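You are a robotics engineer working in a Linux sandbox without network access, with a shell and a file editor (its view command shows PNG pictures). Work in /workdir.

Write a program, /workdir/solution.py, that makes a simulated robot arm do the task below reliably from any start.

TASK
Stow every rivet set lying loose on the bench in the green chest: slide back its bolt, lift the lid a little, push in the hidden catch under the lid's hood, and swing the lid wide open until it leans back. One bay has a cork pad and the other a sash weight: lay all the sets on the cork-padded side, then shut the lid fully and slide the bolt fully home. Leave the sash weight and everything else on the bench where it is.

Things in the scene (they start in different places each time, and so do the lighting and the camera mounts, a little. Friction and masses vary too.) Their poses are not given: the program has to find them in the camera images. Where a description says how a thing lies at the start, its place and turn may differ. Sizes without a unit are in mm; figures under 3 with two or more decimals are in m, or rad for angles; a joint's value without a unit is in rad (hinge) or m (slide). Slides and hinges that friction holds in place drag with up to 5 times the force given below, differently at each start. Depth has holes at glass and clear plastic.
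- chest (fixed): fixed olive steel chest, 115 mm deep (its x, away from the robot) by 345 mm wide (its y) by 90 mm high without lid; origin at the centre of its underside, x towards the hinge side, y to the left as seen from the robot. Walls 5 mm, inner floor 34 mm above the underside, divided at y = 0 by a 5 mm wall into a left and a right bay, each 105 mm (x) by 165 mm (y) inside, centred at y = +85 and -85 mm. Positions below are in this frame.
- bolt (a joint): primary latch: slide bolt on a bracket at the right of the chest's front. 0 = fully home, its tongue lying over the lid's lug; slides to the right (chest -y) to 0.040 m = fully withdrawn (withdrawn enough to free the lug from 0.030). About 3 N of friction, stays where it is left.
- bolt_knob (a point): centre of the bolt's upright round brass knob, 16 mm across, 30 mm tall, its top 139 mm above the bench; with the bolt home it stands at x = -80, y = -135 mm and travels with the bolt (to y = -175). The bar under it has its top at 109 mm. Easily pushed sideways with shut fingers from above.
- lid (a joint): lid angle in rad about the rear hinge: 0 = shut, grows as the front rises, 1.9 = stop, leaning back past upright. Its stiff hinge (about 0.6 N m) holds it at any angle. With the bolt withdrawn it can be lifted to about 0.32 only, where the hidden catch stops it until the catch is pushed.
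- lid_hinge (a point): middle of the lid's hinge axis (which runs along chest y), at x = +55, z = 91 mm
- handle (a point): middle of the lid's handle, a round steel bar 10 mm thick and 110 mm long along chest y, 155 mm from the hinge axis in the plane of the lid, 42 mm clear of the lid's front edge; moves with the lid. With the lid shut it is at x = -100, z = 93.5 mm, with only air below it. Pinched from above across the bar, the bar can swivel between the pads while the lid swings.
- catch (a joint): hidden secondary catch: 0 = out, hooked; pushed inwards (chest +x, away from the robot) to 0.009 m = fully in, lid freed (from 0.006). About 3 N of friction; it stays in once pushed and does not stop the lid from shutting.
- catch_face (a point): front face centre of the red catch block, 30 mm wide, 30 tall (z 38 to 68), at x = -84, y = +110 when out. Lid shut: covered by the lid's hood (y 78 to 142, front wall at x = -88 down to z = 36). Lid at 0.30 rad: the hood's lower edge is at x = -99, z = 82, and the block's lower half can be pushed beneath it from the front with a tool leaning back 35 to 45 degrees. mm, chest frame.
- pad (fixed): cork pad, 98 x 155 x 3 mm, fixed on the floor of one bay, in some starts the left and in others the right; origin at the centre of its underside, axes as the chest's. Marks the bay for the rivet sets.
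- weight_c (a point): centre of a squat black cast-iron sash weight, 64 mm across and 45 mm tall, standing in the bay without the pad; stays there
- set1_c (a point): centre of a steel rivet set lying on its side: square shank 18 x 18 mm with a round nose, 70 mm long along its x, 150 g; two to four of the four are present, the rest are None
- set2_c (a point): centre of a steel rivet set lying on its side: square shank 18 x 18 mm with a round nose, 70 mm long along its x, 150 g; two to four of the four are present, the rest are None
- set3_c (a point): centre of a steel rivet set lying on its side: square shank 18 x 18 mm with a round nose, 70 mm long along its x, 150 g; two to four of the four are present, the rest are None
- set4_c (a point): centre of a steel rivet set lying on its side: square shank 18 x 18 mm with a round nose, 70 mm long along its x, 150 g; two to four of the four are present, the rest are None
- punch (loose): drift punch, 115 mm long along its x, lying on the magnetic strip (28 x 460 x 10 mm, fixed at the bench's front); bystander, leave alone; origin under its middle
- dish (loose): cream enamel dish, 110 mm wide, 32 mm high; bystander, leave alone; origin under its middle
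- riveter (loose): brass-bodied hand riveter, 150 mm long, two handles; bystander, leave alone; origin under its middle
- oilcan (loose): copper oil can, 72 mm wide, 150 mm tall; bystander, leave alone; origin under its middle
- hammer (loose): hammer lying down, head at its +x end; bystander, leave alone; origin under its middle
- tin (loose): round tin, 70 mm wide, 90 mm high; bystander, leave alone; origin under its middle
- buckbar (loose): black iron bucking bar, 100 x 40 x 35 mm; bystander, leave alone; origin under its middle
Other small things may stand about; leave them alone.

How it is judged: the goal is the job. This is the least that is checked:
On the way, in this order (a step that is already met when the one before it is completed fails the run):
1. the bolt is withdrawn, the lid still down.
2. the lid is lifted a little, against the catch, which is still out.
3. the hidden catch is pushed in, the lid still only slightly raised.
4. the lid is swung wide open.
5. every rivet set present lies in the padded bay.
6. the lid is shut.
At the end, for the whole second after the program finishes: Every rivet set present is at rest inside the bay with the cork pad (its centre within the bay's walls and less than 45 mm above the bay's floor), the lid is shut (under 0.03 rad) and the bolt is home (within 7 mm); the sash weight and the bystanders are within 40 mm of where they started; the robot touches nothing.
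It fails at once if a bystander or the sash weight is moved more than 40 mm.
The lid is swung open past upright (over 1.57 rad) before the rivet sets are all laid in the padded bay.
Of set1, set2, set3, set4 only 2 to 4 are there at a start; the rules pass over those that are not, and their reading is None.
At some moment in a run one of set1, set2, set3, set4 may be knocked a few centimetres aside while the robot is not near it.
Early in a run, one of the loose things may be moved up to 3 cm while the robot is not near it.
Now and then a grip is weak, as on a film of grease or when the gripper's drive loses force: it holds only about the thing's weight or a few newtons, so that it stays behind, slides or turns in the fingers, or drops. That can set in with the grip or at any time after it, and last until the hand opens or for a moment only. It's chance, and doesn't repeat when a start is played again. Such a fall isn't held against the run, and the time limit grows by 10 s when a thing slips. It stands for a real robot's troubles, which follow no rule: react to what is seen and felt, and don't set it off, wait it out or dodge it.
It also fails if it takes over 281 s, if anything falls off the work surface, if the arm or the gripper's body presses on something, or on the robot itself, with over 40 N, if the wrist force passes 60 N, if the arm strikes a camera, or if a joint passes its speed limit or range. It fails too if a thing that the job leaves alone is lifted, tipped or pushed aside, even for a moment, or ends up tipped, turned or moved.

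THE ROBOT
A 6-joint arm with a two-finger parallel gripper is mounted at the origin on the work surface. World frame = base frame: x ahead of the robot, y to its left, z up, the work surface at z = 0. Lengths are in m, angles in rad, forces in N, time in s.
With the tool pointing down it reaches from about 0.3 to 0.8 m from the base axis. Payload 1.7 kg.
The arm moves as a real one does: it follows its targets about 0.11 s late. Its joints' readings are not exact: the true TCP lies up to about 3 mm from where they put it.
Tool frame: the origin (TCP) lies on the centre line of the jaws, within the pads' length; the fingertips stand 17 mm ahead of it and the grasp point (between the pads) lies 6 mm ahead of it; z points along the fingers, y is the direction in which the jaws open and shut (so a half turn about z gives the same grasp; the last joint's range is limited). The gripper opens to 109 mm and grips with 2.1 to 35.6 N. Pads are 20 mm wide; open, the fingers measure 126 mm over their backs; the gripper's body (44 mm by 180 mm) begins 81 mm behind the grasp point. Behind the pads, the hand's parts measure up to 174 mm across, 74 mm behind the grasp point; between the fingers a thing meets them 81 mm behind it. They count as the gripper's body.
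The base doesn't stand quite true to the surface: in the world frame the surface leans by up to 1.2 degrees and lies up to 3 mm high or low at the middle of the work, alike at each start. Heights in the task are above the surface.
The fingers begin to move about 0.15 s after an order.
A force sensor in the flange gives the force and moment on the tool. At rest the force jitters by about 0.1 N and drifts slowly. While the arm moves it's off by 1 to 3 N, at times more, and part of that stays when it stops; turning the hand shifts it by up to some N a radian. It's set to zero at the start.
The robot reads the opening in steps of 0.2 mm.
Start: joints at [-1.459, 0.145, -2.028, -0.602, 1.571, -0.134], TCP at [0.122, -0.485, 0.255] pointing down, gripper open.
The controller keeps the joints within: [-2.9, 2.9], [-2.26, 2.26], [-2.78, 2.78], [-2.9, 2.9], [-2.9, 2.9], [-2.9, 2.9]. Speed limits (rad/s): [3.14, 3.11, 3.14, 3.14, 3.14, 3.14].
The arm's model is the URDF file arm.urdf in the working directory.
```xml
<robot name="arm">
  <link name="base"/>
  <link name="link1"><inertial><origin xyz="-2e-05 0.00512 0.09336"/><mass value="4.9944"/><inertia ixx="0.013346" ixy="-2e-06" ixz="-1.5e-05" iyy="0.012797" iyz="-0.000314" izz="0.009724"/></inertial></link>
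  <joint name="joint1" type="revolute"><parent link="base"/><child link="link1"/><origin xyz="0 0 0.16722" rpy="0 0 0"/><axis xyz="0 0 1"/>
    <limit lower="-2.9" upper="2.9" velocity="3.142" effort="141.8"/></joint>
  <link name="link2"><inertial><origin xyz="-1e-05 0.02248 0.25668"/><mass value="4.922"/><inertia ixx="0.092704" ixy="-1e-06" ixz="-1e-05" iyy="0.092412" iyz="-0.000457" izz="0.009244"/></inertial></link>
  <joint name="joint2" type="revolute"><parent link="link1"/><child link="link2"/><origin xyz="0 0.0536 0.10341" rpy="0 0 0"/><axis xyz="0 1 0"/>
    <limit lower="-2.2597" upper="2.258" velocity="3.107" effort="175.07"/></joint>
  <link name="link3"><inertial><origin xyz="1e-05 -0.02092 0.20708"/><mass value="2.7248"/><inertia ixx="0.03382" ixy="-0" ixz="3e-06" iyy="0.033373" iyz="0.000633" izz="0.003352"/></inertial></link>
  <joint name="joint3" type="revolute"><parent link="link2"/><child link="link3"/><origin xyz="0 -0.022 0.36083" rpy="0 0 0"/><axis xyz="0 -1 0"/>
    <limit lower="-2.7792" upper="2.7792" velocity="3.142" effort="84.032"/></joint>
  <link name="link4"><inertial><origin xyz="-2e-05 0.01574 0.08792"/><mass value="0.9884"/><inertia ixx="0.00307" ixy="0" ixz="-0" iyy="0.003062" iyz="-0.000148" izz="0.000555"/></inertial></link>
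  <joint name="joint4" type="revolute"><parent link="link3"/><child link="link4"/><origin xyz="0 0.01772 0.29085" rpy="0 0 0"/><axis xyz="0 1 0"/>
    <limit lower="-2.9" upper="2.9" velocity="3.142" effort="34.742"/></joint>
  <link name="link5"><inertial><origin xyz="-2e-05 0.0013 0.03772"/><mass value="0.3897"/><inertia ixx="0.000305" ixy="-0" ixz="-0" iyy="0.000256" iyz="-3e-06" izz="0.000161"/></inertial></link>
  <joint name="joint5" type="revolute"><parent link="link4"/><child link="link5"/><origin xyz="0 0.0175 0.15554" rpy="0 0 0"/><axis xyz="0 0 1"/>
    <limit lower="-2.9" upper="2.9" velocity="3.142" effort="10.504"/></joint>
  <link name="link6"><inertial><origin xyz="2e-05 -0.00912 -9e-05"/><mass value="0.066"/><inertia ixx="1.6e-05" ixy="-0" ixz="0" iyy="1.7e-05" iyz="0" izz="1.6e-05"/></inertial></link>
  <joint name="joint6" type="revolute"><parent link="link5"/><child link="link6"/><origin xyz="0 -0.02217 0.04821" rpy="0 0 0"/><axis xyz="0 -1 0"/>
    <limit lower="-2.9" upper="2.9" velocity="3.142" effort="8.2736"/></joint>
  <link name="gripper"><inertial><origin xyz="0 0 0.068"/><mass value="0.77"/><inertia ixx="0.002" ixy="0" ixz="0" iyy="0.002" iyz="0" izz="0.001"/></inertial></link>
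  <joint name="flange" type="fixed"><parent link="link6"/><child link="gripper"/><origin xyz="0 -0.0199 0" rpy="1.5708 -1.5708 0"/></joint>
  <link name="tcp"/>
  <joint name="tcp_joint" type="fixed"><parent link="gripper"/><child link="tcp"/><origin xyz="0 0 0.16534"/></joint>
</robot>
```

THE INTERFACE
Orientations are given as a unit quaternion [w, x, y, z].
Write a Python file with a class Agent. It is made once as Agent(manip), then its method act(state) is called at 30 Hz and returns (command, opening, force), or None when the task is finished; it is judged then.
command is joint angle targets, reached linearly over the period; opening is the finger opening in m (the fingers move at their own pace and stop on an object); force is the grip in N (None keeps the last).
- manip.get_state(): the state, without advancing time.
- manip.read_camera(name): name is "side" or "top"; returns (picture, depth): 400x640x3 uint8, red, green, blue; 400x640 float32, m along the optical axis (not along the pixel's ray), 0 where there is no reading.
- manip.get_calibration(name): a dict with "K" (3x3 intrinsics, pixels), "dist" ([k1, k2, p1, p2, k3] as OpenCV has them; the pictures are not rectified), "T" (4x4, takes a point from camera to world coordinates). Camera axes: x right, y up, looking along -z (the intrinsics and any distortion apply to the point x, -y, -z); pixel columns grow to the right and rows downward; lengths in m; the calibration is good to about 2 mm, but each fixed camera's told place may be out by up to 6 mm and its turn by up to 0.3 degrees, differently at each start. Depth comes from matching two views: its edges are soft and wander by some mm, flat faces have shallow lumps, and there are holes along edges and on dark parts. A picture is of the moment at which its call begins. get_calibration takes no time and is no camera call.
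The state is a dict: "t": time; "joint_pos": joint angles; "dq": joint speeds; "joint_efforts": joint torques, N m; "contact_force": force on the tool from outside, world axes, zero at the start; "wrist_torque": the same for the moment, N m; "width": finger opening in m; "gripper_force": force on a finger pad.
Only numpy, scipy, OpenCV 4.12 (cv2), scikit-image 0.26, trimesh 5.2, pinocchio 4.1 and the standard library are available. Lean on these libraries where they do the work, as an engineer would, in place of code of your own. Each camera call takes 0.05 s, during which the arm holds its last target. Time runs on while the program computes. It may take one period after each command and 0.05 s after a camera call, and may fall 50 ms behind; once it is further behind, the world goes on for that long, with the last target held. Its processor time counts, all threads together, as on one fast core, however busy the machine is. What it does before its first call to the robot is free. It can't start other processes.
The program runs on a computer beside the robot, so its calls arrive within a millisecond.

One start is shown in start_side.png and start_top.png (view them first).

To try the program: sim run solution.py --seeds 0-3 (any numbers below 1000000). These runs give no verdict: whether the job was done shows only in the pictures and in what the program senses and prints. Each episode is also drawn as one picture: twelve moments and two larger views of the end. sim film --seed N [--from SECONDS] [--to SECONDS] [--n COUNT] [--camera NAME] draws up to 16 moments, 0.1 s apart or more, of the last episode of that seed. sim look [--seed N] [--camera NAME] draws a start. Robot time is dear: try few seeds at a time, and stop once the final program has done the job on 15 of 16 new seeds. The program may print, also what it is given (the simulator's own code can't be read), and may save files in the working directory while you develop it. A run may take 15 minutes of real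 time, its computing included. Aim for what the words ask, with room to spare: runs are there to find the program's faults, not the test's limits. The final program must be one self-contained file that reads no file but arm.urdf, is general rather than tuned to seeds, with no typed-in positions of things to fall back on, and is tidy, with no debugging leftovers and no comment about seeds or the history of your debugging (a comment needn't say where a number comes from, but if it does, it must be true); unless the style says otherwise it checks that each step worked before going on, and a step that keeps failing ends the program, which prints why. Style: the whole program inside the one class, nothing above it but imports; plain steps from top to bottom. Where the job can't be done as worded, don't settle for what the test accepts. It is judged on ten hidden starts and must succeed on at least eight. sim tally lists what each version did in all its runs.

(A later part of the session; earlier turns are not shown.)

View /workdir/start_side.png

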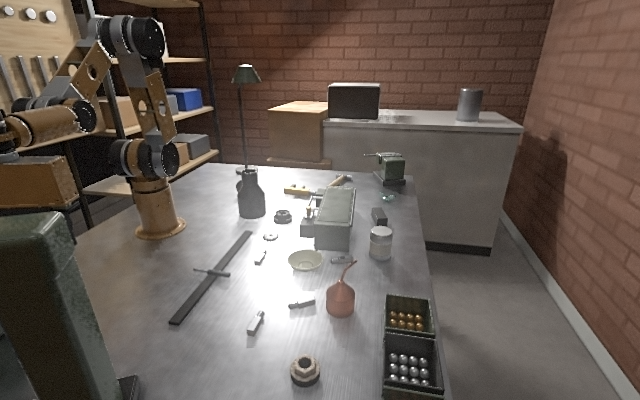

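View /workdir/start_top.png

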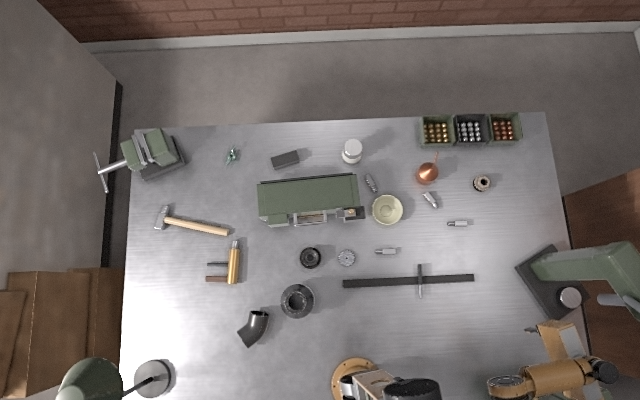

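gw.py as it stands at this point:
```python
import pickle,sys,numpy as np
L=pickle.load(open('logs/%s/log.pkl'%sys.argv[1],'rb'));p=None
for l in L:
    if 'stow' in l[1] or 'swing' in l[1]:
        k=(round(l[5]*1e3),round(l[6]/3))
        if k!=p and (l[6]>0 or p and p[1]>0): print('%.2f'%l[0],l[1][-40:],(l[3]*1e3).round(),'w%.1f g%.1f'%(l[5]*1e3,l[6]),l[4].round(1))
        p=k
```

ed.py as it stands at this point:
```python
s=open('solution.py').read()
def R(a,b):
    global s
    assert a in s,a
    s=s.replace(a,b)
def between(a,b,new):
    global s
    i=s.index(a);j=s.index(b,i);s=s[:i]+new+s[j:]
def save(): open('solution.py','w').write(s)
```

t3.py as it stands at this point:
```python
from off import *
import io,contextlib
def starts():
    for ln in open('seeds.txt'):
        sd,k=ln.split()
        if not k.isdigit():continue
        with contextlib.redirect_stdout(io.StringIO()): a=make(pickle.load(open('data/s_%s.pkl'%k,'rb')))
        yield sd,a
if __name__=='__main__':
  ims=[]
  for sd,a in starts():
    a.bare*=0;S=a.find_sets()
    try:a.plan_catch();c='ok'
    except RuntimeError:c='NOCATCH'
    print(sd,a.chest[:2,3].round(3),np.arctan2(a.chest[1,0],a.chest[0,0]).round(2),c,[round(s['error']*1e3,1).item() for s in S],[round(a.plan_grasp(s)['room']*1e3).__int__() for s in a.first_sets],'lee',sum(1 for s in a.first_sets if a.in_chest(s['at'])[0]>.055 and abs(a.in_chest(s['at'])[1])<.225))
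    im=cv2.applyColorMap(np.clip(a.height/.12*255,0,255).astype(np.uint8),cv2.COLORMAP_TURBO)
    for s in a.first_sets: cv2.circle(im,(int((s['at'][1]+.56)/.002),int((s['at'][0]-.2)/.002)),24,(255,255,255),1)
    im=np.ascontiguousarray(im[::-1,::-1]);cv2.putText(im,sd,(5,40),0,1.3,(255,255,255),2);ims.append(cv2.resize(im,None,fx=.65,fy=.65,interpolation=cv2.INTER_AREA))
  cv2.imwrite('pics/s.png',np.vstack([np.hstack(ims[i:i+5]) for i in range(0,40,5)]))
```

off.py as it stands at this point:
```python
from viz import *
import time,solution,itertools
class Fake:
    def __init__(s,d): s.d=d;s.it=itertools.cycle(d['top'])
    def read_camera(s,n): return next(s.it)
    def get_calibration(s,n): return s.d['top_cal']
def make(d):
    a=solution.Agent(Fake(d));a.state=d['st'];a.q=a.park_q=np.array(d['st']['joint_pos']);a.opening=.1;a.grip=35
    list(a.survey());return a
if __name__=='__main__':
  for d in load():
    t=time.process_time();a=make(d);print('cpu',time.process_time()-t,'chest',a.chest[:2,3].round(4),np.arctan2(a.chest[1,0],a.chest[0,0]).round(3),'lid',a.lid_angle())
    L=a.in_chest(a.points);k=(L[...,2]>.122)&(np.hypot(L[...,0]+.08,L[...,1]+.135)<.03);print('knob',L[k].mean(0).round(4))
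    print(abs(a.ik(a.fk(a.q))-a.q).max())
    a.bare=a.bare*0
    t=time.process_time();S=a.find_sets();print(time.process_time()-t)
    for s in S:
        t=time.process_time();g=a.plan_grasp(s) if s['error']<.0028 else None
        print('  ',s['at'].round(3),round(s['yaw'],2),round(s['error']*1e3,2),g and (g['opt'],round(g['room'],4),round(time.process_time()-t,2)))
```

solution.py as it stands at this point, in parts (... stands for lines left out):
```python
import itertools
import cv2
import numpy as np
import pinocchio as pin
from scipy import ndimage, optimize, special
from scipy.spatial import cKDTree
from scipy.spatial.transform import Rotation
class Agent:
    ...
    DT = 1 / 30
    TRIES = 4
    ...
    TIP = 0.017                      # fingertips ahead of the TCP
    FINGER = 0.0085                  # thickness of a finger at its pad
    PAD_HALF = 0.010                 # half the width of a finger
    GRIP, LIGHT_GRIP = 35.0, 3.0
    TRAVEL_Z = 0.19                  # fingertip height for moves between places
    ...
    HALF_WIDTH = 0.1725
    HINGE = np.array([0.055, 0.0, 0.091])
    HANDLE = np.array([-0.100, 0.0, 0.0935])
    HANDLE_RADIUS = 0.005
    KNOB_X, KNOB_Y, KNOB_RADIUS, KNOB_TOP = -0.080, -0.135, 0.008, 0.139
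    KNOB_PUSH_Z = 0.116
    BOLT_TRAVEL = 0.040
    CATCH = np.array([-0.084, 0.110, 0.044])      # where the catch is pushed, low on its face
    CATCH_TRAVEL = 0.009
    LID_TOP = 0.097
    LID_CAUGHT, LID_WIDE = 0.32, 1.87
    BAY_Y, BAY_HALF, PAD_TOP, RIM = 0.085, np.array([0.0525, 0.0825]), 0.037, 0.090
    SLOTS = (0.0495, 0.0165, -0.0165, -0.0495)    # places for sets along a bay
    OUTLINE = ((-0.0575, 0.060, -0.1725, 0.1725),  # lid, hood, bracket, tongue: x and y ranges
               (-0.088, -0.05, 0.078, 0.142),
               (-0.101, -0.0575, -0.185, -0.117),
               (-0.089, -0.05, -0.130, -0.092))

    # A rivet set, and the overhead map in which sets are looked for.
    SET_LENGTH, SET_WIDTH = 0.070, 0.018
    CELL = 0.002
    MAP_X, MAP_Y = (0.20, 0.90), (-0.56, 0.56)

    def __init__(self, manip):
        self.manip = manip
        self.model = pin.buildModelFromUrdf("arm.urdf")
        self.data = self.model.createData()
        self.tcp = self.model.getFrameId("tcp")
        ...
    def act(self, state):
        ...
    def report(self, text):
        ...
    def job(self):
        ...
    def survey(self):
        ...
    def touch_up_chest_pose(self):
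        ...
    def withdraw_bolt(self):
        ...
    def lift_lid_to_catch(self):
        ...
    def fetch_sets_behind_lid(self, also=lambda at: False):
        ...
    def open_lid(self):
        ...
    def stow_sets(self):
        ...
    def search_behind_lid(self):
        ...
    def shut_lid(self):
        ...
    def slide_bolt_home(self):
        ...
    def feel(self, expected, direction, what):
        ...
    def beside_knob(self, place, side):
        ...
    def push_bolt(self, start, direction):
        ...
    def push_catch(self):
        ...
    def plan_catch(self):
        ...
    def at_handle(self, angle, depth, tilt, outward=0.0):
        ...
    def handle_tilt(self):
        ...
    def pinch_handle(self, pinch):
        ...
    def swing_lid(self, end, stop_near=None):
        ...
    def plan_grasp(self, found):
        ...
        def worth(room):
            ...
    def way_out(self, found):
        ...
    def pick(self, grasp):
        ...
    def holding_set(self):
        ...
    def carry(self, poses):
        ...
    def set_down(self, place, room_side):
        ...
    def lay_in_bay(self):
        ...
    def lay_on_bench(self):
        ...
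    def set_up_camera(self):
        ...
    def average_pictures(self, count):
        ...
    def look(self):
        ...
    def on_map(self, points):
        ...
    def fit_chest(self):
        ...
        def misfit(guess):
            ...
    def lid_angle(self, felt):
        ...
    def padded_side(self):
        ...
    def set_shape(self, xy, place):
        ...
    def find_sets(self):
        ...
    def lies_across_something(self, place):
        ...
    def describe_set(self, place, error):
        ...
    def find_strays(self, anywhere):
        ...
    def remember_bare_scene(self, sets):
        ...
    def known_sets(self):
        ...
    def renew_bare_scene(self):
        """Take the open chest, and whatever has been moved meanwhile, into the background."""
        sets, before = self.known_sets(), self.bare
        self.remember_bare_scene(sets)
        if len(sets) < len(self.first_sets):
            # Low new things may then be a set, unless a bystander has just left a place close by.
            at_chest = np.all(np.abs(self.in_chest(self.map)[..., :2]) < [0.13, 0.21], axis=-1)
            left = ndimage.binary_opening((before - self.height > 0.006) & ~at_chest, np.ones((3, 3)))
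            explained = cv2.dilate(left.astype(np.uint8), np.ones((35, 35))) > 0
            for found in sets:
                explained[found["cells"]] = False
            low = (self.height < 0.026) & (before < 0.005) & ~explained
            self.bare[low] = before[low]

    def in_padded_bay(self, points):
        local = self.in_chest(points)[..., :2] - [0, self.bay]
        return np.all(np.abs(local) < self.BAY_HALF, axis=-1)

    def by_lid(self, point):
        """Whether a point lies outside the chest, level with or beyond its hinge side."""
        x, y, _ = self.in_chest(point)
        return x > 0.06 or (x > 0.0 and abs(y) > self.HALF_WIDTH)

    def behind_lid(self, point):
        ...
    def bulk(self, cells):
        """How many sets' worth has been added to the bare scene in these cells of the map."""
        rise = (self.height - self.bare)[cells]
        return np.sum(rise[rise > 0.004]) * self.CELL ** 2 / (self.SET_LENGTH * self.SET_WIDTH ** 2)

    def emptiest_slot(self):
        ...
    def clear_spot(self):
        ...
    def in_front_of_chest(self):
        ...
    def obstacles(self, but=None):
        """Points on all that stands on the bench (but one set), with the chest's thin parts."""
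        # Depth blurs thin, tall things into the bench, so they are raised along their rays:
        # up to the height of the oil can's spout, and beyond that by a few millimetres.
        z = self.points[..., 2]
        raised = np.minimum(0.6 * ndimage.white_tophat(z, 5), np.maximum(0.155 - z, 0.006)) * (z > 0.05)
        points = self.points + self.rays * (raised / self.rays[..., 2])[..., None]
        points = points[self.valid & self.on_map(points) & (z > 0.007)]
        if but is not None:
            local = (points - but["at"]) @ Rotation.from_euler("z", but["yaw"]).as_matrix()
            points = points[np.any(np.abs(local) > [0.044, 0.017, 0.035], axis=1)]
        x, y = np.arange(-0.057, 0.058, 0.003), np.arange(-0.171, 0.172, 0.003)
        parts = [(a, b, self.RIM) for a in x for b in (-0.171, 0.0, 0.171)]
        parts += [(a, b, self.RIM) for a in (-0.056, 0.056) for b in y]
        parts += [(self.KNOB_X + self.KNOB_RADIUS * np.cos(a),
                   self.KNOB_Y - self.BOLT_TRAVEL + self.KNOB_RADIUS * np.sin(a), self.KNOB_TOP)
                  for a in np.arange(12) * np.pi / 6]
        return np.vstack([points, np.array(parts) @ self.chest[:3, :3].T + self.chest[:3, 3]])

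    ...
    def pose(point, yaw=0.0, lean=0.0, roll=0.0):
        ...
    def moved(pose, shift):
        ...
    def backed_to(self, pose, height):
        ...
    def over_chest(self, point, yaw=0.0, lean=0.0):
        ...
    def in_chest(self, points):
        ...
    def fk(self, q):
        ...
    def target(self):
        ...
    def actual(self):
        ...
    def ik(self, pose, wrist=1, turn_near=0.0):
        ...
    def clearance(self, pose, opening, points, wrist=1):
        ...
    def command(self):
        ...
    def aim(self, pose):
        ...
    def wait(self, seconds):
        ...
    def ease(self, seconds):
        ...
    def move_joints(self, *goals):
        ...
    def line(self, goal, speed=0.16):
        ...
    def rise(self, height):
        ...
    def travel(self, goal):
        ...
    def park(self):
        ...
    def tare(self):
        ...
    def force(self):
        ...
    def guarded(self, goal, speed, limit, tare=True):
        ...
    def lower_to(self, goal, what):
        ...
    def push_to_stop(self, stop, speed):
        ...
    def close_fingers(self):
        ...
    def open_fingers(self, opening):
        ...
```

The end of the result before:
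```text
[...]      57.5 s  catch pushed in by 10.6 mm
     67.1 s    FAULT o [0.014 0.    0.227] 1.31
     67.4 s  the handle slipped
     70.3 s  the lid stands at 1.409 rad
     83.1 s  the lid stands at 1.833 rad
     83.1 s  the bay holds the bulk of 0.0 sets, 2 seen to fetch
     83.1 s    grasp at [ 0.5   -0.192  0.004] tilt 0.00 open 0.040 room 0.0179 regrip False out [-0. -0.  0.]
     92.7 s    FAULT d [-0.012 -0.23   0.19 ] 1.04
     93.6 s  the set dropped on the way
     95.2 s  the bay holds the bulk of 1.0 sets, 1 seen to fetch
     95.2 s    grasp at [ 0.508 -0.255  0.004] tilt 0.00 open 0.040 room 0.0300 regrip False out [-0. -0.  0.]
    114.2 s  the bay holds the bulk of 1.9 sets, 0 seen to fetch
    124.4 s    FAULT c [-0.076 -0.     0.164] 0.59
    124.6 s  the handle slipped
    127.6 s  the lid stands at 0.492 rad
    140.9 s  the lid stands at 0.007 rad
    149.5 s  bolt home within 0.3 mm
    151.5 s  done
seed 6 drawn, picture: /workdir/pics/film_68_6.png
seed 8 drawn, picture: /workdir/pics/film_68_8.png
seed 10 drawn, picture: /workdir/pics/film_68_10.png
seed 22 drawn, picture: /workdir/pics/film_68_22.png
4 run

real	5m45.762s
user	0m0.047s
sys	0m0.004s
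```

```bash
cd /workdir; python3 gw.py 315366 | awk '$1>86 && $1<90'; python3 - <<'E'
from ed import *
between("        # Depth blurs thin, tall","        if but is not None",'''        points = self.points[self.valid & self.on_map(self.points)]
        points = points[points[:, 2] > 0.007]
        # Depth misses thin tops, so tall things are taken to be higher than seen, and to reach
        # at least as high as the oil can's spout.
        tall = (points[:, 2] > 0.068) & ~self.at_chest(points)
        points[tall, 2] = np.maximum(points[tall, 2] + 0.006, 0.152)
''')
R('''            at_chest = np.all(np.abs(self.in_chest(self.map)[..., :2]) < [0.13, 0.21], axis=-1)
            left = ndimage.binary_opening((before - self.height > 0.006) & ~at_chest, np.ones((3, 3)))
''','''            left = (before - self.height > 0.006) & ~self.at_chest(self.map)
            left = ndimage.binary_opening(left, np.ones((3, 3)))
''')
R('''    def by_lid(''','''    def at_chest(self, points):
        return np.all(np.abs(self.in_chest(points)[..., :2]) < [0.13, 0.22], axis=-1)

    def by_lid(''')
R("/ (self.SET_LENGTH * self.SET_WIDTH ** 2)","/ self.SET_VOLUME")
R("    CELL = 0.002\n","    SET_VOLUME = 21.5e-6             # as the depth camera sees it\n    CELL = 0.002\n")
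save()
E
python3 t3.py | cut -d' ' -f1,5- | sed 's/.*ok \[[^]]*\]//' | tr '\n' ';'; python3 off.py | grep -c . ; cat solution.py
```

```text
88.24 stow_sets/pick/pick/close_fingers/wait [-110. -332.    4.] w17.8 g2.7 [-1.3 -0.4 -0. ]
88.28 stow_sets/pick/pick/close_fingers/wait [-110. -332.    4.] w17.8 g35.0 [-0.9  0.6 -0.9]
88.61 stow_sets/pick/pick/line [-109. -333.    5.] w17.8 g16.8 [-0.8 -0.  -2.6]
88.64 stow_sets/pick/pick/line [-109. -333.    6.] w17.8 g12.1 [-0.7 -0.2 -2.8]
88.81 stow_sets/pick/pick/wait [-107. -334.   17.] w16.2 g10.4 [ 0.3  0.1 -1.8]
88.84 stow_sets/pick/pick/wait [-106. -334.   19.] w8.3 g1.4 [1.  0.4 4.7]
88.91 stow_sets/pick/pick/wait [-107. -334.   19.] w2.0 g2.3 [0.4 0.4 4.2]
88.94 stow_sets/pick/pick/open_fingers/wait [-107. -334.   19.] w1.1 g3.8 [0.1 0.3 6.7]
89.14 stow_sets/pick/pick/open_fingers/wait [-107. -334.   19.] w3.9 g4.0 [-0.3 -0.4  6.5]
89.17 stow_sets/pick/pick/open_fingers/wait [-107. -334.   19.] w7.9 g3.5 [-0.4 -0.6  5.6]
89.21 stow_sets/pick/pick/open_fingers/wait [-107. -334.   19.] w12.5 g1.5 [ 0.  -0.1  2. ]
 [16, 30] lee 1; [24, 15, 16] lee 0; [18, 30, 30, 30] lee 0; [30, 30] lee 0; [22, 23, 21] lee 0; [30, 30, 30, 19] lee 0; [19, 24, 30, 30] lee 0; [30, 20, 29, 30] lee 0; [30, 21, 30, 30] lee 0; [30, 30, 30, 30] lee 0; [20, 14, 30, 30] lee 0; [30, 20] lee 0; [30, 9, 30] lee 0; [30, 15, 18, 30] lee 0; [26, 29] lee 0; [30, 21, 30, 23] lee 0; [30, 28] lee 0; [30, 30, 30, 30] lee 0; [26, 19, 30] lee 0; [30, 30, 25] lee 0; [30, 18, 19, 30] lee 0; [30, 19, 30, 30] lee 0; [30, 30, 30] lee 0; [30, 30] lee 0; [30, 30, 28, 6] lee 0; [30, 30, 20, 29] lee 0; [30, 25] lee 0; [30, 30] lee 0; [30, 30, 30, 29] lee 0; [30, 30, 30] lee 0; [30, 30, 30, 30] lee 0; [30, 30] lee 0; [30, 30, 30, 30] lee 0; [30, 30] lee 0; [30, 30, 30, 15] lee 0; [30, 30] lee 0; [30, 30, 30] lee 0; [30, 30] lee 0; [30, 30, 30, 30] lee 0; [30, 30] lee 0;1
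import itertools

import cv2
import numpy as np
import pinocchio as pin
from scipy import ndimage, optimize, special
from scipy.spatial import cKDTree
from scipy.spatial.transform import Rotation


class Agent:
    """Stows the loose rivet sets in the chest.

    Each step is a generator that yields one command per control period. Poses are 4x4
    matrices of the point between the fingertips, in the bench frame (z = height above the
    bench) unless said otherwise. Units are m, rad, N and s.
    """

    DT = 1 / 30
    TRIES = 4

    # The hand.
    TIP = 0.017                      # fingertips ahead of the TCP
    FINGER = 0.0085                  # thickness of a finger at its pad
    PAD_HALF = 0.010                 # half the width of a finger
    GRIP, LIGHT_GRIP = 35.0, 3.0
    TRAVEL_Z = 0.19                  # fingertip height for moves between places

    # The chest, in its own frame.
    HALF_WIDTH = 0.1725
    HINGE = np.array([0.055, 0.0, 0.091])
    HANDLE = np.array([-0.100, 0.0, 0.0935])
    HANDLE_RADIUS = 0.005
    KNOB_X, KNOB_Y, KNOB_RADIUS, KNOB_TOP = -0.080, -0.135, 0.008, 0.139
    KNOB_PUSH_Z = 0.116
    BOLT_TRAVEL = 0.040
    CATCH = np.array([-0.084, 0.110, 0.044])      # where the catch is pushed, low on its face
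    CATCH_TRAVEL = 0.009
    LID_TOP = 0.097
    LID_CAUGHT, LID_WIDE = 0.32, 1.87
    BAY_Y, BAY_HALF, PAD_TOP, RIM = 0.085, np.array([0.0525, 0.0825]), 0.037, 0.090
    SLOTS = (0.0495, 0.0165, -0.0165, -0.0495)    # places for sets along a bay
    OUTLINE = ((-0.0575, 0.060, -0.1725, 0.1725),  # lid, hood, bracket, tongue: x and y ranges
               (-0.088, -0.05, 0.078, 0.142),
               (-0.101, -0.0575, -0.185, -0.117),
               (-0.089, -0.05, -0.130, -0.092))

    # A rivet set, and the overhead map in which sets are looked for.
    SET_LENGTH, SET_WIDTH = 0.070, 0.018
    SET_VOLUME = 21.5e-6             # as the depth camera sees it
    CELL = 0.002
    MAP_X, MAP_Y = (0.20, 0.90), (-0.56, 0.56)

    def __init__(self, manip):
        self.manip = manip
        self.model = pin.buildModelFromUrdf("arm.urdf")
        self.data = self.model.createData()
        self.tcp = self.model.getFrameId("tcp")
        self.steps = self.job()

    def act(self, state):
        self.state = state
        try:
            return next(self.steps, None)
        except RuntimeError as why:
            print(f"Stopped at {state['t']:.0f} s: {why}")
            return None

    def report(self, text):
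        print(f"{self.state['t']:5.1f} s  {text}")

    # ------------------------------------------------------------------ the job

    def job(self):
        self.q = self.park_q = np.array(self.state["joint_pos"])
        self.opening, self.grip = self.state["width"], self.GRIP
        yield from self.survey()
        yield from self.touch_up_chest_pose()
        yield from self.withdraw_bolt()
        yield from self.lift_lid_to_catch()
        yield from self.fetch_sets_behind_lid()
        yield from self.push_catch()
        yield from self.open_lid()
        yield from self.stow_sets()
        yield from self.shut_lid()
        yield from self.slide_bolt_home()
        yield from self.park()
        self.report("done")

    def survey(self):
        """Find the bench's plane, the chest and the sets."""
        self.set_up_camera()
        yield from self.look()
        self.fit_chest()
        self.bare = np.zeros_like(self.height)
        self.first_sets = self.find_sets()
        if not self.first_sets:
            raise RuntimeError("no rivet set is to be seen on the bench")
        self.remember_bare_scene(self.first_sets)
        self.first_bare, self.lid = self.bare, 0.0
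        self.places = [found["at"][:2] for found in self.first_sets]
        self.report(f"found the chest and {len(self.first_sets)} rivet sets")

    def touch_up_chest_pose(self):
        """Feel the lid, the handle and the chest's end to match the camera to the arm."""
        self.opening = 0.0
        yield from self.travel(self.over_chest([-0.02, 0, self.lid_top + 0.016]))
        yield from self.feel([-0.02, 0, self.lid_top], [0, 0, -1], "lid")
        yield from self.rise(0.125)

        front = self.HANDLE - [self.HANDLE_RADIUS + self.PAD_HALF, 0, 0.012]
        yield from self.line(self.over_chest([front[0] - 0.016, 0, 0.125]))
        yield from self.lower_to(self.over_chest(front - [0.016, 0, 0]), "handle")
        yield from self.feel(front, [1, 0, 0], "handle")
        yield from self.rise(0.16)

        end = np.array([-0.03, -self.HALF_WIDTH - self.FINGER, 0.080])
        yield from self.line(self.over_chest([end[0], end[1] - 0.018, 0.16]))
        yield from self.lower_to(self.over_chest(end - [0, 0.018, 0]), "chest's end")
        yield from self.feel(end, [0, 1, 0], "chest's end")
        yield from self.rise(0.16)

    def withdraw_bolt(self):
        for _ in range(self.TRIES):
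            place = yield from self.push_bolt(0, -1)
            if place > self.BOLT_TRAVEL - 0.005:
                return self.report(f"bolt withdrawn by {place * 1000:.1f} mm")
        raise RuntimeError("the bolt will not slide back")

    def lift_lid_to_catch(self):
        for _ in range(self.TRIES):
            yield from self.swing_lid(self.LID_CAUGHT + 0.08, stop_near=self.LID_CAUGHT)
            if self.lid > self.LID_CAUGHT - 0.015:
                return
        raise RuntimeError("the lid will not lift as far as the catch")

    def fetch_sets_behind_lid(self, also=lambda at: False):
        """While the lid is low, move sets that it would hide or block out into the open."""
        for _ in range(self.TRIES):
            behind = [s for s in self.known_sets()
                      if self.behind_lid(s["at"]) or also(s["at"])]
            if not behind:
                return
            self.report("a set is fetched from behind the lid")
            grasp = max((self.plan_grasp(s) for s in behind), key=lambda g: g["score"])
            if (yield from self.pick(grasp)):
                yield from self.lay_on_bench()
            yield from self.look()
        raise RuntimeError("a rivet set cannot be fetched from behind the lid")

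    def open_lid(self):
        for _ in range(self.TRIES):
            blocked = yield from self.swing_lid(self.LID_WIDE)
            if self.lid > self.LID_WIDE - 0.04:
                return
            if blocked and self.lid < self.LID_CAUGHT + 0.05:
                yield from self.push_catch()
        raise RuntimeError("the lid will not swing wide open")

    def stow_sets(self):
        self.bay = self.padded_side() * self.BAY_Y
        self.renew_bare_scene()
        total, laid, searched = len(self.first_sets), 0, False
        for _ in range(total + 2 * self.TRIES):
            stowed = self.bulk(self.in_padded_bay(self.map))
            missing = max(total - round(stowed), 0)
            loose = [s for s in self.find_sets() if not self.in_padded_bay(s["at"])][:missing]
            loose = loose or self.find_strays(missing > 0)
            self.report(f"the bay holds the bulk of {stowed:.1f} sets, {len(loose)} seen to fetch")
            if not loose and (missing == 0 or laid >= total):
                return
            grasps = [self.plan_grasp(s) for s in loose if not self.behind_lid(s["at"])]
            grasp = max(grasps, key=lambda g: g["score"], default=None)
            if not searched and (grasp is None or (grasp["room"] < 0.002 and grasp["by lid"])):
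                searched = True
                yield from self.search_behind_lid()
                continue
            if grasp is None:
                raise RuntimeError("a rivet set is lost from view")
            if (yield from self.pick(grasp)):
                if grasp["regrip"]:
                    yield from self.lay_on_bench()
                else:
                    laid += yield from self.lay_in_bay()
            yield from self.look()
        raise RuntimeError("not every rivet set could be laid in the padded bay")

    def search_behind_lid(self):
        """Lower the lid for a while, for a set that has ended up behind or beside it."""
        for _ in range(self.TRIES):
            yield from self.swing_lid(0.4)
            if self.lid < 0.5:
                break
        else:
            raise RuntimeError("the lid will not come down")
        open_bare, self.bare = self.bare, self.first_bare
        yield from self.fetch_sets_behind_lid(self.by_lid)
        self.bare = open_bare
        yield from self.open_lid()

    def shut_lid(self):
        for _ in range(self.TRIES):
            yield from self.swing_lid(-0.08, stop_near=0.0)
            if self.lid < 0.018:
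                return
        raise RuntimeError("the lid will not shut")

    def slide_bolt_home(self):
        for _ in range(self.TRIES):
            place = yield from self.push_bolt(self.BOLT_TRAVEL, 1)
            if place < 0.003:
                return self.report(f"bolt home within {abs(place) * 1000:.1f} mm")
        raise RuntimeError("the bolt will not slide home")

    # ------------------------------------------------------------------ work at the chest

    def feel(self, expected, direction, what):
        """Move until a surface is touched, and shift the bench frame to where it was felt."""
        direction = np.array(direction, float)
        world = self.chest[:3, :3] @ direction
        start = self.target()
        if not (yield from self.guarded(self.moved(start, 0.036 * world), 0.010, 3.0)):
            raise RuntimeError(f"the {what} is not where the camera saw it")
        error = (self.in_chest(self.actual()[:3, 3]) - expected) @ direction
        self.bench[:3, 3] += self.bench[:3, :3] @ world * error
        self.report(f"{what} felt {error * 1000:+.1f} mm from where it was seen")
        yield from self.line(self.moved(self.target(), -0.006 * world))

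    def beside_knob(self, place, side):
        """Where the shut fingers touch the knob's left (+1) or right (-1) side."""
        y = self.KNOB_Y - place + side * (self.KNOB_RADIUS + self.FINGER)
        return np.array([self.KNOB_X, y, self.KNOB_PUSH_Z])

    def push_bolt(self, start, direction):
        """Push the knob along chest y to the bolt's stop; returns the bolt's place."""
        self.opening = 0.0
        begin = self.beside_knob(start, -direction) - [0, direction * 0.008, 0]
        end = begin + [0, direction * (self.BOLT_TRAVEL + 0.008), 0]
        yield from self.travel(self.over_chest([begin[0], begin[1], 0.155]))
        yield from self.lower_to(self.over_chest(begin), "knob")
        yield from self.push_to_stop(self.over_chest(end), 0.03)
        place = self.beside_knob(0, -direction)[1] - self.in_chest(self.actual()[:3, 3])[1]
        yield from self.line(self.moved(self.target(), -direction * 0.007 * self.chest[:3, 1]))
        yield from self.rise(0.16)
        return place

    def push_catch(self):
        """Push the catch in with the hand leaning back.

        The wrist is turned over for this, so that the forearm stays high above the bench.
        """
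        self.opening = 0.0
        touch, (back, out, ready) = self.plan_catch()
        back_q = self.ik(back, wrist=-1)
        high_q = np.array([back_q[0], 0.35, -1.05, 0.17, np.pi / 2, back_q[5]])
        turned_q = np.array([back_q[0], 0.45, -1.05, 2.3, back_q[4], back_q[5]])
        yield from self.move_joints(high_q, turned_q, back_q)
        yield from self.line(out)
        yield from self.lower_to(ready, "catch")
        pushed = 0.0
        for _ in range(self.TRIES):
            yield from self.push_to_stop(self.moved(touch, self.CATCH_TRAVEL * self.chest[:3, 0]),
                                         0.012)
            pushed = (self.actual()[:3, 3] - touch[:3, 3]) @ self.chest[:3, 0]
            yield from self.line(ready)
            if pushed > 0.0065:
                break
        yield from self.line(out)
        yield from self.line(back)
        yield from self.move_joints(turned_q, high_q)
        if pushed <= 0.0065:
            raise RuntimeError("the catch will not go in")
        self.report(f"catch pushed in by {pushed * 1000:.1f} mm")

    def plan_catch(self):
        """Choose a lean and a sideways slant for the catch, in easy reach and clear of other things.

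        Returns the pose that just touches the catch and the poses that lead up to it.
        """
        points = self.in_front_of_chest()
        options = [(0.00012 * abs(slant) + 0.00004 * (lean - 42) ** 2, lean, slant) for lean, slant
                   in itertools.product(range(30, 49, 3), range(-40, 49, 8))]
        best = (-np.inf, -np.inf, None, None)
        for cost, lean, slant in sorted(options):
            if best[0] >= 0.018 - cost:
                break
            touch = self.over_chest(self.CATCH, lean=np.radians(lean))
            touch[:3, :3] = touch[:3, :3] @ Rotation.from_euler("x", slant, degrees=True).as_matrix()
            corner = self.FINGER * abs(np.sin(np.radians(slant)))
< truncated lines 302-740 >
...    return strays

    def remember_bare_scene(self, sets):
        """Keep the present overhead map, less these sets, as the background."""
        self.bare = self.height.copy()
        for found in sets:
            self.bare[found["cells"] & (self.height < 0.026)] = 0.0

    def known_sets(self):
        """The best matches, as many as there are sets, near where sets were first seen or put."""
        sets = [s for s in self.find_sets()
                if np.linalg.norm(np.array(self.places) - s["at"][:2], axis=1).min() < 0.15]
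        return sets[:len(self.first_sets)]

    def renew_bare_scene(self):
        """Take the open chest, and whatever has been moved meanwhile, into the background."""
        sets, before = self.known_sets(), self.bare
        self.remember_bare_scene(sets)
        if len(sets) < len(self.first_sets):
            # Low new things may then be a set, unless a bystander has just left a place close by.
            left = (before - self.height > 0.006) & ~self.at_chest(self.map)
            left = ndimage.binary_opening(left, np.ones((3, 3)))
            explained = cv2.dilate(left.astype(np.uint8), np.ones((35, 35))) > 0
            for found in sets:
                explained[found["cells"]] = False
            low = (self.height < 0.026) & (before < 0.005) & ~explained
            self.bare[low] = before[low]

    def in_padded_bay(self, points):
        local = self.in_chest(points)[..., :2] - [0, self.bay]
        return np.all(np.abs(local) < self.BAY_HALF, axis=-1)

    def at_chest(self, points):
        return np.all(np.abs(self.in_chest(points)[..., :2]) < [0.13, 0.22], axis=-1)

    def by_lid(self, point):
        """Whether a point lies outside the chest, level with or beyond its hinge side."""
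        x, y, _ = self.in_chest(point)
        return x > 0.06 or (x > 0.0 and abs(y) > self.HALF_WIDTH)

    def behind_lid(self, point):
        x, y, _ = self.in_chest(point)
        return x > 0.06 and abs(y) < self.HALF_WIDTH + 0.05

    def bulk(self, cells):
        """How many sets' worth has been added to the bare scene in these cells of the map."""
        rise = (self.height - self.bare)[cells]
        return np.sum(rise[rise > 0.004]) * self.CELL ** 2 / self.SET_VOLUME

    def emptiest_slot(self):
        local = self.in_chest(self.map)
        filled = self.height - self.bare > 0.009
        return min(self.SLOTS, key=lambda slot: np.sum(
            filled & (np.abs(local[..., 0]) < 0.04)
            & (np.abs(local[..., 1] - self.bay - slot) < 0.02)) // 40)

    def clear_spot(self):
        """The nearest place in easy reach, short of the lid, with room for the hand all round."""
        points = self.obstacles()
        spots = self.map_xy[::5, ::5].reshape(-1, 2)
        local = self.in_chest(np.c_[spots, np.zeros(len(spots))])
        spots = spots[(np.abs(np.linalg.norm(spots, axis=1) - 0.54) < 0.12) & (local[:, 0] < -0.02)]
        room = np.minimum(cKDTree(points[points[:, 2] > 0.009, :2]).query(spots)[0] - 0.065,
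                          cKDTree(points[points[:, 2] > 0.07, :2]).query(spots)[0] - 0.11)
        if room.max() < 0:
            raise RuntimeError("there is no clear spot on the bench to turn a set")
        spots = spots[room >= 0]
        return spots[np.linalg.norm(spots - self.target()[:2, 3], axis=1).argmin()]

    def in_front_of_chest(self):
        points = self.obstacles()
        return points[self.in_chest(points)[:, 0] < -0.125]

    def obstacles(self, but=None):
        """Points on all that stands on the bench (but one set), with the chest's thin parts."""
        points = self.points[self.valid & self.on_map(self.points)]
        points = points[points[:, 2] > 0.007]
        # Depth misses thin tops, so tall things are taken to be higher than seen, and to reach
        # at least as high as the oil can's spout.
        tall = (points[:, 2] > 0.068) & ~self.at_chest(points)
        points[tall, 2] = np.maximum(points[tall, 2] + 0.006, 0.152)
        if but is not None:
            local = (points - but["at"]) @ Rotation.from_euler("z", but["yaw"]).as_matrix()
            points = points[np.any(np.abs(local) > [0.044, 0.017, 0.035], axis=1)]
        x, y = np.arange(-0.057, 0.058, 0.003), np.arange(-0.171, 0.172, 0.003)
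        parts = [(a, b, self.RIM) for a in x for b in (-0.171, 0.0, 0.171)]
        parts += [(a, b, self.RIM) for a in (-0.056, 0.056) for b in y]
        parts += [(self.KNOB_X + self.KNOB_RADIUS * np.cos(a),
                   self.KNOB_Y - self.BOLT_TRAVEL + self.KNOB_RADIUS * np.sin(a), self.KNOB_TOP)
                  for a in np.arange(12) * np.pi / 6]
        return np.vstack([points, np.array(parts) @ self.chest[:3, :3].T + self.chest[:3, 3]])

    # ------------------------------------------------------------------ geometry

    @staticmethod
    def pose(point, yaw=0.0, lean=0.0, roll=0.0):
        """Pointing down with the jaws across the heading yaw, then leaning back and sideways."""
        pose = np.eye(4)
        pose[:3, :3] = Rotation.from_euler("ZXY", [yaw, roll, -lean]).as_matrix() * [1, -1, -1]
        pose[:3, 3] = point
        return pose

    @staticmethod
    def moved(pose, shift):
        pose = pose.copy()
        pose[:3, 3] += shift
        return pose

    def backed_to(self, pose, height):
        """The pose shifted along the fingers until their tips are at a height."""
        return self.moved(pose, pose[:3, 2] * (height - pose[2, 3]) / pose[2, 2])

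    def over_chest(self, point, yaw=0.0, lean=0.0):
        return self.chest @ self.pose(point, yaw, lean)

    def in_chest(self, points):
        return (points - self.chest[:3, 3]) @ self.chest[:3, :3]

    def fk(self, q):
        pin.framesForwardKinematics(self.model, self.data, np.asarray(q, float))
        pose = np.linalg.inv(self.bench) @ self.data.oMf[self.tcp].homogeneous
        return self.moved(pose, self.TIP * pose[:3, 2])

    def target(self):
        return self.fk(self.q)

    def actual(self):
        return self.fk(self.state["joint_pos"])

    def ik(self, pose, wrist=1, turn_near=0.0):
        """Elbow-up joint angles for a pose, or None if it is out of reach.

        wrist = -1 turns the wrist over. Of the two equal turns of the jaws, the one nearer
        to turn_near is taken.
        """
        offsets = np.array([joint.translation for joint in self.model.jointPlacements])[1:]
        shoulder, upper, fore = offsets[:2, 2].sum(), offsets[2, 2], offsets[3, 2]
        sideways, link = offsets[1:5, 1].sum(), offsets[4:, 2].sum()
        hand = self.TIP + np.linalg.norm(self.model.frames[self.tcp].placement.translation) - offsets[5, 1]

        world = self.bench @ pose
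        centre = world[:3, 3] - hand * world[:3, 2]
        q1 = np.arctan2(centre[1], centre[0]) - np.arcsin(sideways / np.hypot(*centre[:2]))
        axis, centre = np.array([world[:3, 2], centre]) @ pin.rpy.rpyToMatrix(0, 0, q1)
        pitch = np.arctan2(-wrist * axis[2], wrist * axis[0]) % (2 * np.pi)
        x, z = centre[0] - link * np.sin(pitch), centre[2] - link * np.cos(pitch) - shoulder
        cosine = (x * x + z * z - upper ** 2 - fore ** 2) / (2 * upper * fore)
        if abs(cosine) > 0.995:
            return None
        bend = np.arccos(cosine)
        q2 = np.arctan2(x, z) - np.arctan2(fore * np.sin(bend), upper + fore * cosine)
        q = np.array([q1, q2, -bend, pitch - q2 - bend, wrist * np.arccos(-axis[1]), 0.0])
        rest = self.fk(q)[:3, :3].T @ pose[:3, :3]
        q[5] = turn_near + (np.arctan2(rest[1, 0], rest[0, 0]) - turn_near + np.pi / 2) % np.pi - np.pi / 2
        return q if np.all(np.abs(q) < self.model.upperPositionLimit - 0.03) else None

    def clearance(self, pose, opening, points, wrist=1):
        """The least gap between the points and the arm, with the hand coming in along its axis."""
        q = self.ik(pose, wrist)
        if q is None:
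            return -1.0
        self.fk(q)
        to_bench = np.linalg.inv(self.bench)
        balls = ([(3, [0, -0.02, z], 0.040) for z in (0.12, 0.17, 0.22)]
                 + [(4, [0, y, 0], 0.050) for y in (-0.08, -0.04, 0.0)]
                 + [(4, [0, 0.0175, z], 0.036) for z in (0.06, 0.09, 0.12, 0.15)]
                 + [(5, [0, y, 0.048], 0.031) for y in (-0.025, 0.0, 0.03)])
        centres = np.array([to_bench[:3] @ self.data.oMi[joint].homogeneous @ [*at, 1]
                            for joint, at, _ in balls])
        radii = np.array([radius for _, _, radius in balls])
        tall = points[points[:, 2] > np.min(centres[:, 2] - radii) - 0.03]
        to_base = np.linalg.norm(centres - [0, 0, 1] * np.minimum(centres, 0.27), axis=1)
        gaps = [np.min(centres[:, 2] - radii) - 0.01, np.min(to_base - radii) - 0.10]
        if len(tall):
            gaps.append(np.min(cKDTree(tall).query(centres)[0] - radii))

        local = (points - pose[:3, 3]) @ pose[:3, :3]
        local = np.c_[np.abs(local[:, :2]), local[:, 2]]
        local = local[(local[:, 0] < 0.05) & (local[:, 1] < 0.12)]
        # Pads, bowed fingers, finger carriers and body: half sizes, and where each begins.
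        for part in ((self.PAD_HALF, opening / 2 + self.FINGER, 0.0),
                     (self.PAD_HALF, opening / 2 + 0.013, -0.030),
                     (0.014, opening / 2 + 0.033, -0.085), (0.022, 0.090, -0.092)):
            beyond = local - part
            gap = np.linalg.norm(np.maximum(beyond, 0), axis=1) + np.minimum(beyond.max(1), 0)
            gaps.append(gap.min(initial=0.03))
        return min(gaps)

    # ------------------------------------------------------------------ moving

    def command(self):
        return self.q, self.opening, self.grip

    def aim(self, pose):
        q = self.ik(pose, np.sign(self.q[4]), self.q[5])
        if q is None or np.abs(q - self.q).max() > 2.9 * self.DT:
            raise RuntimeError("the arm cannot follow its path")
        self.q = q
        return self.command()

    def wait(self, seconds):
        for _ in range(round(seconds / self.DT)):
            yield self.command()

    def ease(self, seconds):
        """Shares of the way for each period of a minimum-jerk move."""
        u = np.linspace(0, 1, max(int(seconds / self.DT), 8) + 1)[1:]
        return u ** 3 * (10 - 15 * u + 6 * u * u)

    def move_joints(self, *goals):
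        for goal in goals:
            start = self.q
            span = np.abs(goal - start).max()
            for share in self.ease(max(span / 1.15, 1.2 * np.sqrt(span))):
                self.q = start + share * (goal - start)
                yield self.command()

    def line(self, goal, speed=0.16):
        """Move the fingertips in a straight line at a mean speed."""
        start = self.target()
        turning = abs(start[:3, 1] @ goal[:3, 1]) < 0.9
        goal_q = self.ik(goal, np.sign(self.q[4]), 0.0 if turning else self.q[5])
        if goal_q is None:
            raise RuntimeError("a pose is out of the arm's reach")
        goal = self.fk(goal_q)
        shift = goal[:3, 3] - start[:3, 3]
        turn = pin.log3(start[:3, :3].T @ goal[:3, :3])
        length = np.linalg.norm(shift)
        for share in self.ease(max(length / speed, 3.2 * np.sqrt(length),
                                   np.abs(goal_q - self.q).max())):
            pose = self.moved(start, share * shift)
            pose[:3, :3] = start[:3, :3] @ pin.exp3(share * turn)
            yield self.aim(pose)

    def rise(self, height):
        pose = self.target()
        if pose[2, 3] < height - 0.001:
            yield from self.line(self.moved(pose, [0, 0, height - pose[2, 3]]))

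    def travel(self, goal):
        """Go to a pose, from afar by way of a point high above it."""
        if np.linalg.norm((goal - self.target())[:2, 3]) > 0.16:
            yield from self.rise(self.TRAVEL_Z)
            q = self.ik(self.moved(goal, [0, 0, max(self.TRAVEL_Z - goal[2, 3], 0)]))
            if q is None:
                raise RuntimeError("a pose is out of the arm's reach")
            yield from self.move_joints(q)
        yield from self.line(goal)

    def park(self):
        if np.abs(self.q - self.park_q).max() > 0.01:
            yield from self.rise(self.TRAVEL_Z)
            yield from self.move_joints(self.park_q)
        yield from self.wait(0.1)

    def tare(self):
        """Let the arm settle and take the force reading as zero."""
        yield from self.wait(0.25)
        readings = []
        for _ in range(3):
            yield self.command()
            readings.append(self.state["contact_force"])
        self.zero = np.mean(readings, axis=0)

    def force(self):
        return (self.state["contact_force"] - self.zero) @ self.bench[:3, :3]

    def guarded(self, goal, speed, limit, tare=True):
        """Move straight on at an even speed; stops and returns True when pushed back."""
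        if tare:
            yield from self.tare()
        start = self.target()
        shift = goal[:3, 3] - start[:3, 3]
        length = np.linalg.norm(shift)
        self.resistance = []
        for step in range(1, int(length / speed / self.DT) + 7):
            yield self.aim(self.moved(start, shift * min(step * speed * self.DT / length, 1.0)))
            self.resistance.append(-self.force() @ shift / length)
            if self.resistance[-1] > limit:
                self.q = np.array(self.state["joint_pos"])
                return True
        return False

    def lower_to(self, goal, what):
        """Come in along the fingers, the last stretch slowly enough to stop on a touch."""
        yield from self.line(self.moved(goal, -0.029 * goal[:3, 2]))
        if (yield from self.guarded(goal, 0.018, 6.0)):
            raise RuntimeError(f"the fingers met something on their way to the {what}")

    def push_to_stop(self, stop, speed):
        """Push a slide against its friction, then slowly on until its stop is felt."""
        way = stop[:3, 3] - self.target()[:3, 3]
        way /= np.linalg.norm(way)
        if not (yield from self.guarded(self.moved(stop, -0.003 * way), speed, 26.0)):
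            limit = min(max(self.resistance) + 8.0, 26.0)
            yield from self.guarded(self.moved(stop, 0.009 * way), 0.008, limit, tare=False)

    def close_fingers(self):
        self.opening = 0.0
        yield from self.wait(0.3)
        for _ in range(45):
            before = self.state["width"]
            yield from self.wait(0.1)
            if abs(self.state["width"] - before) < 0.0003:
                return

    def open_fingers(self, opening):
        self.opening = opening
        yield from self.wait(0.3)
        for _ in range(30):
            if self.state["width"] > opening - 0.002:
                return
            yield self.command()
Traceback (most recent call last):
  File "/workdir/off.py", line 12, in <module>
    t=time.process_time();a=make(d);print('cpu',time.process_time()-t,'chest',a.chest[:2,3].round(4),np.arctan2(a.chest[1,0],a.chest[0,0]).round(3),'lid',a.lid_angle())
                                                                                                                                                          ~~~~~~~~~~~^^
TypeError: Agent.lid_angle() missing 1 required positional argument: 'felt'
```

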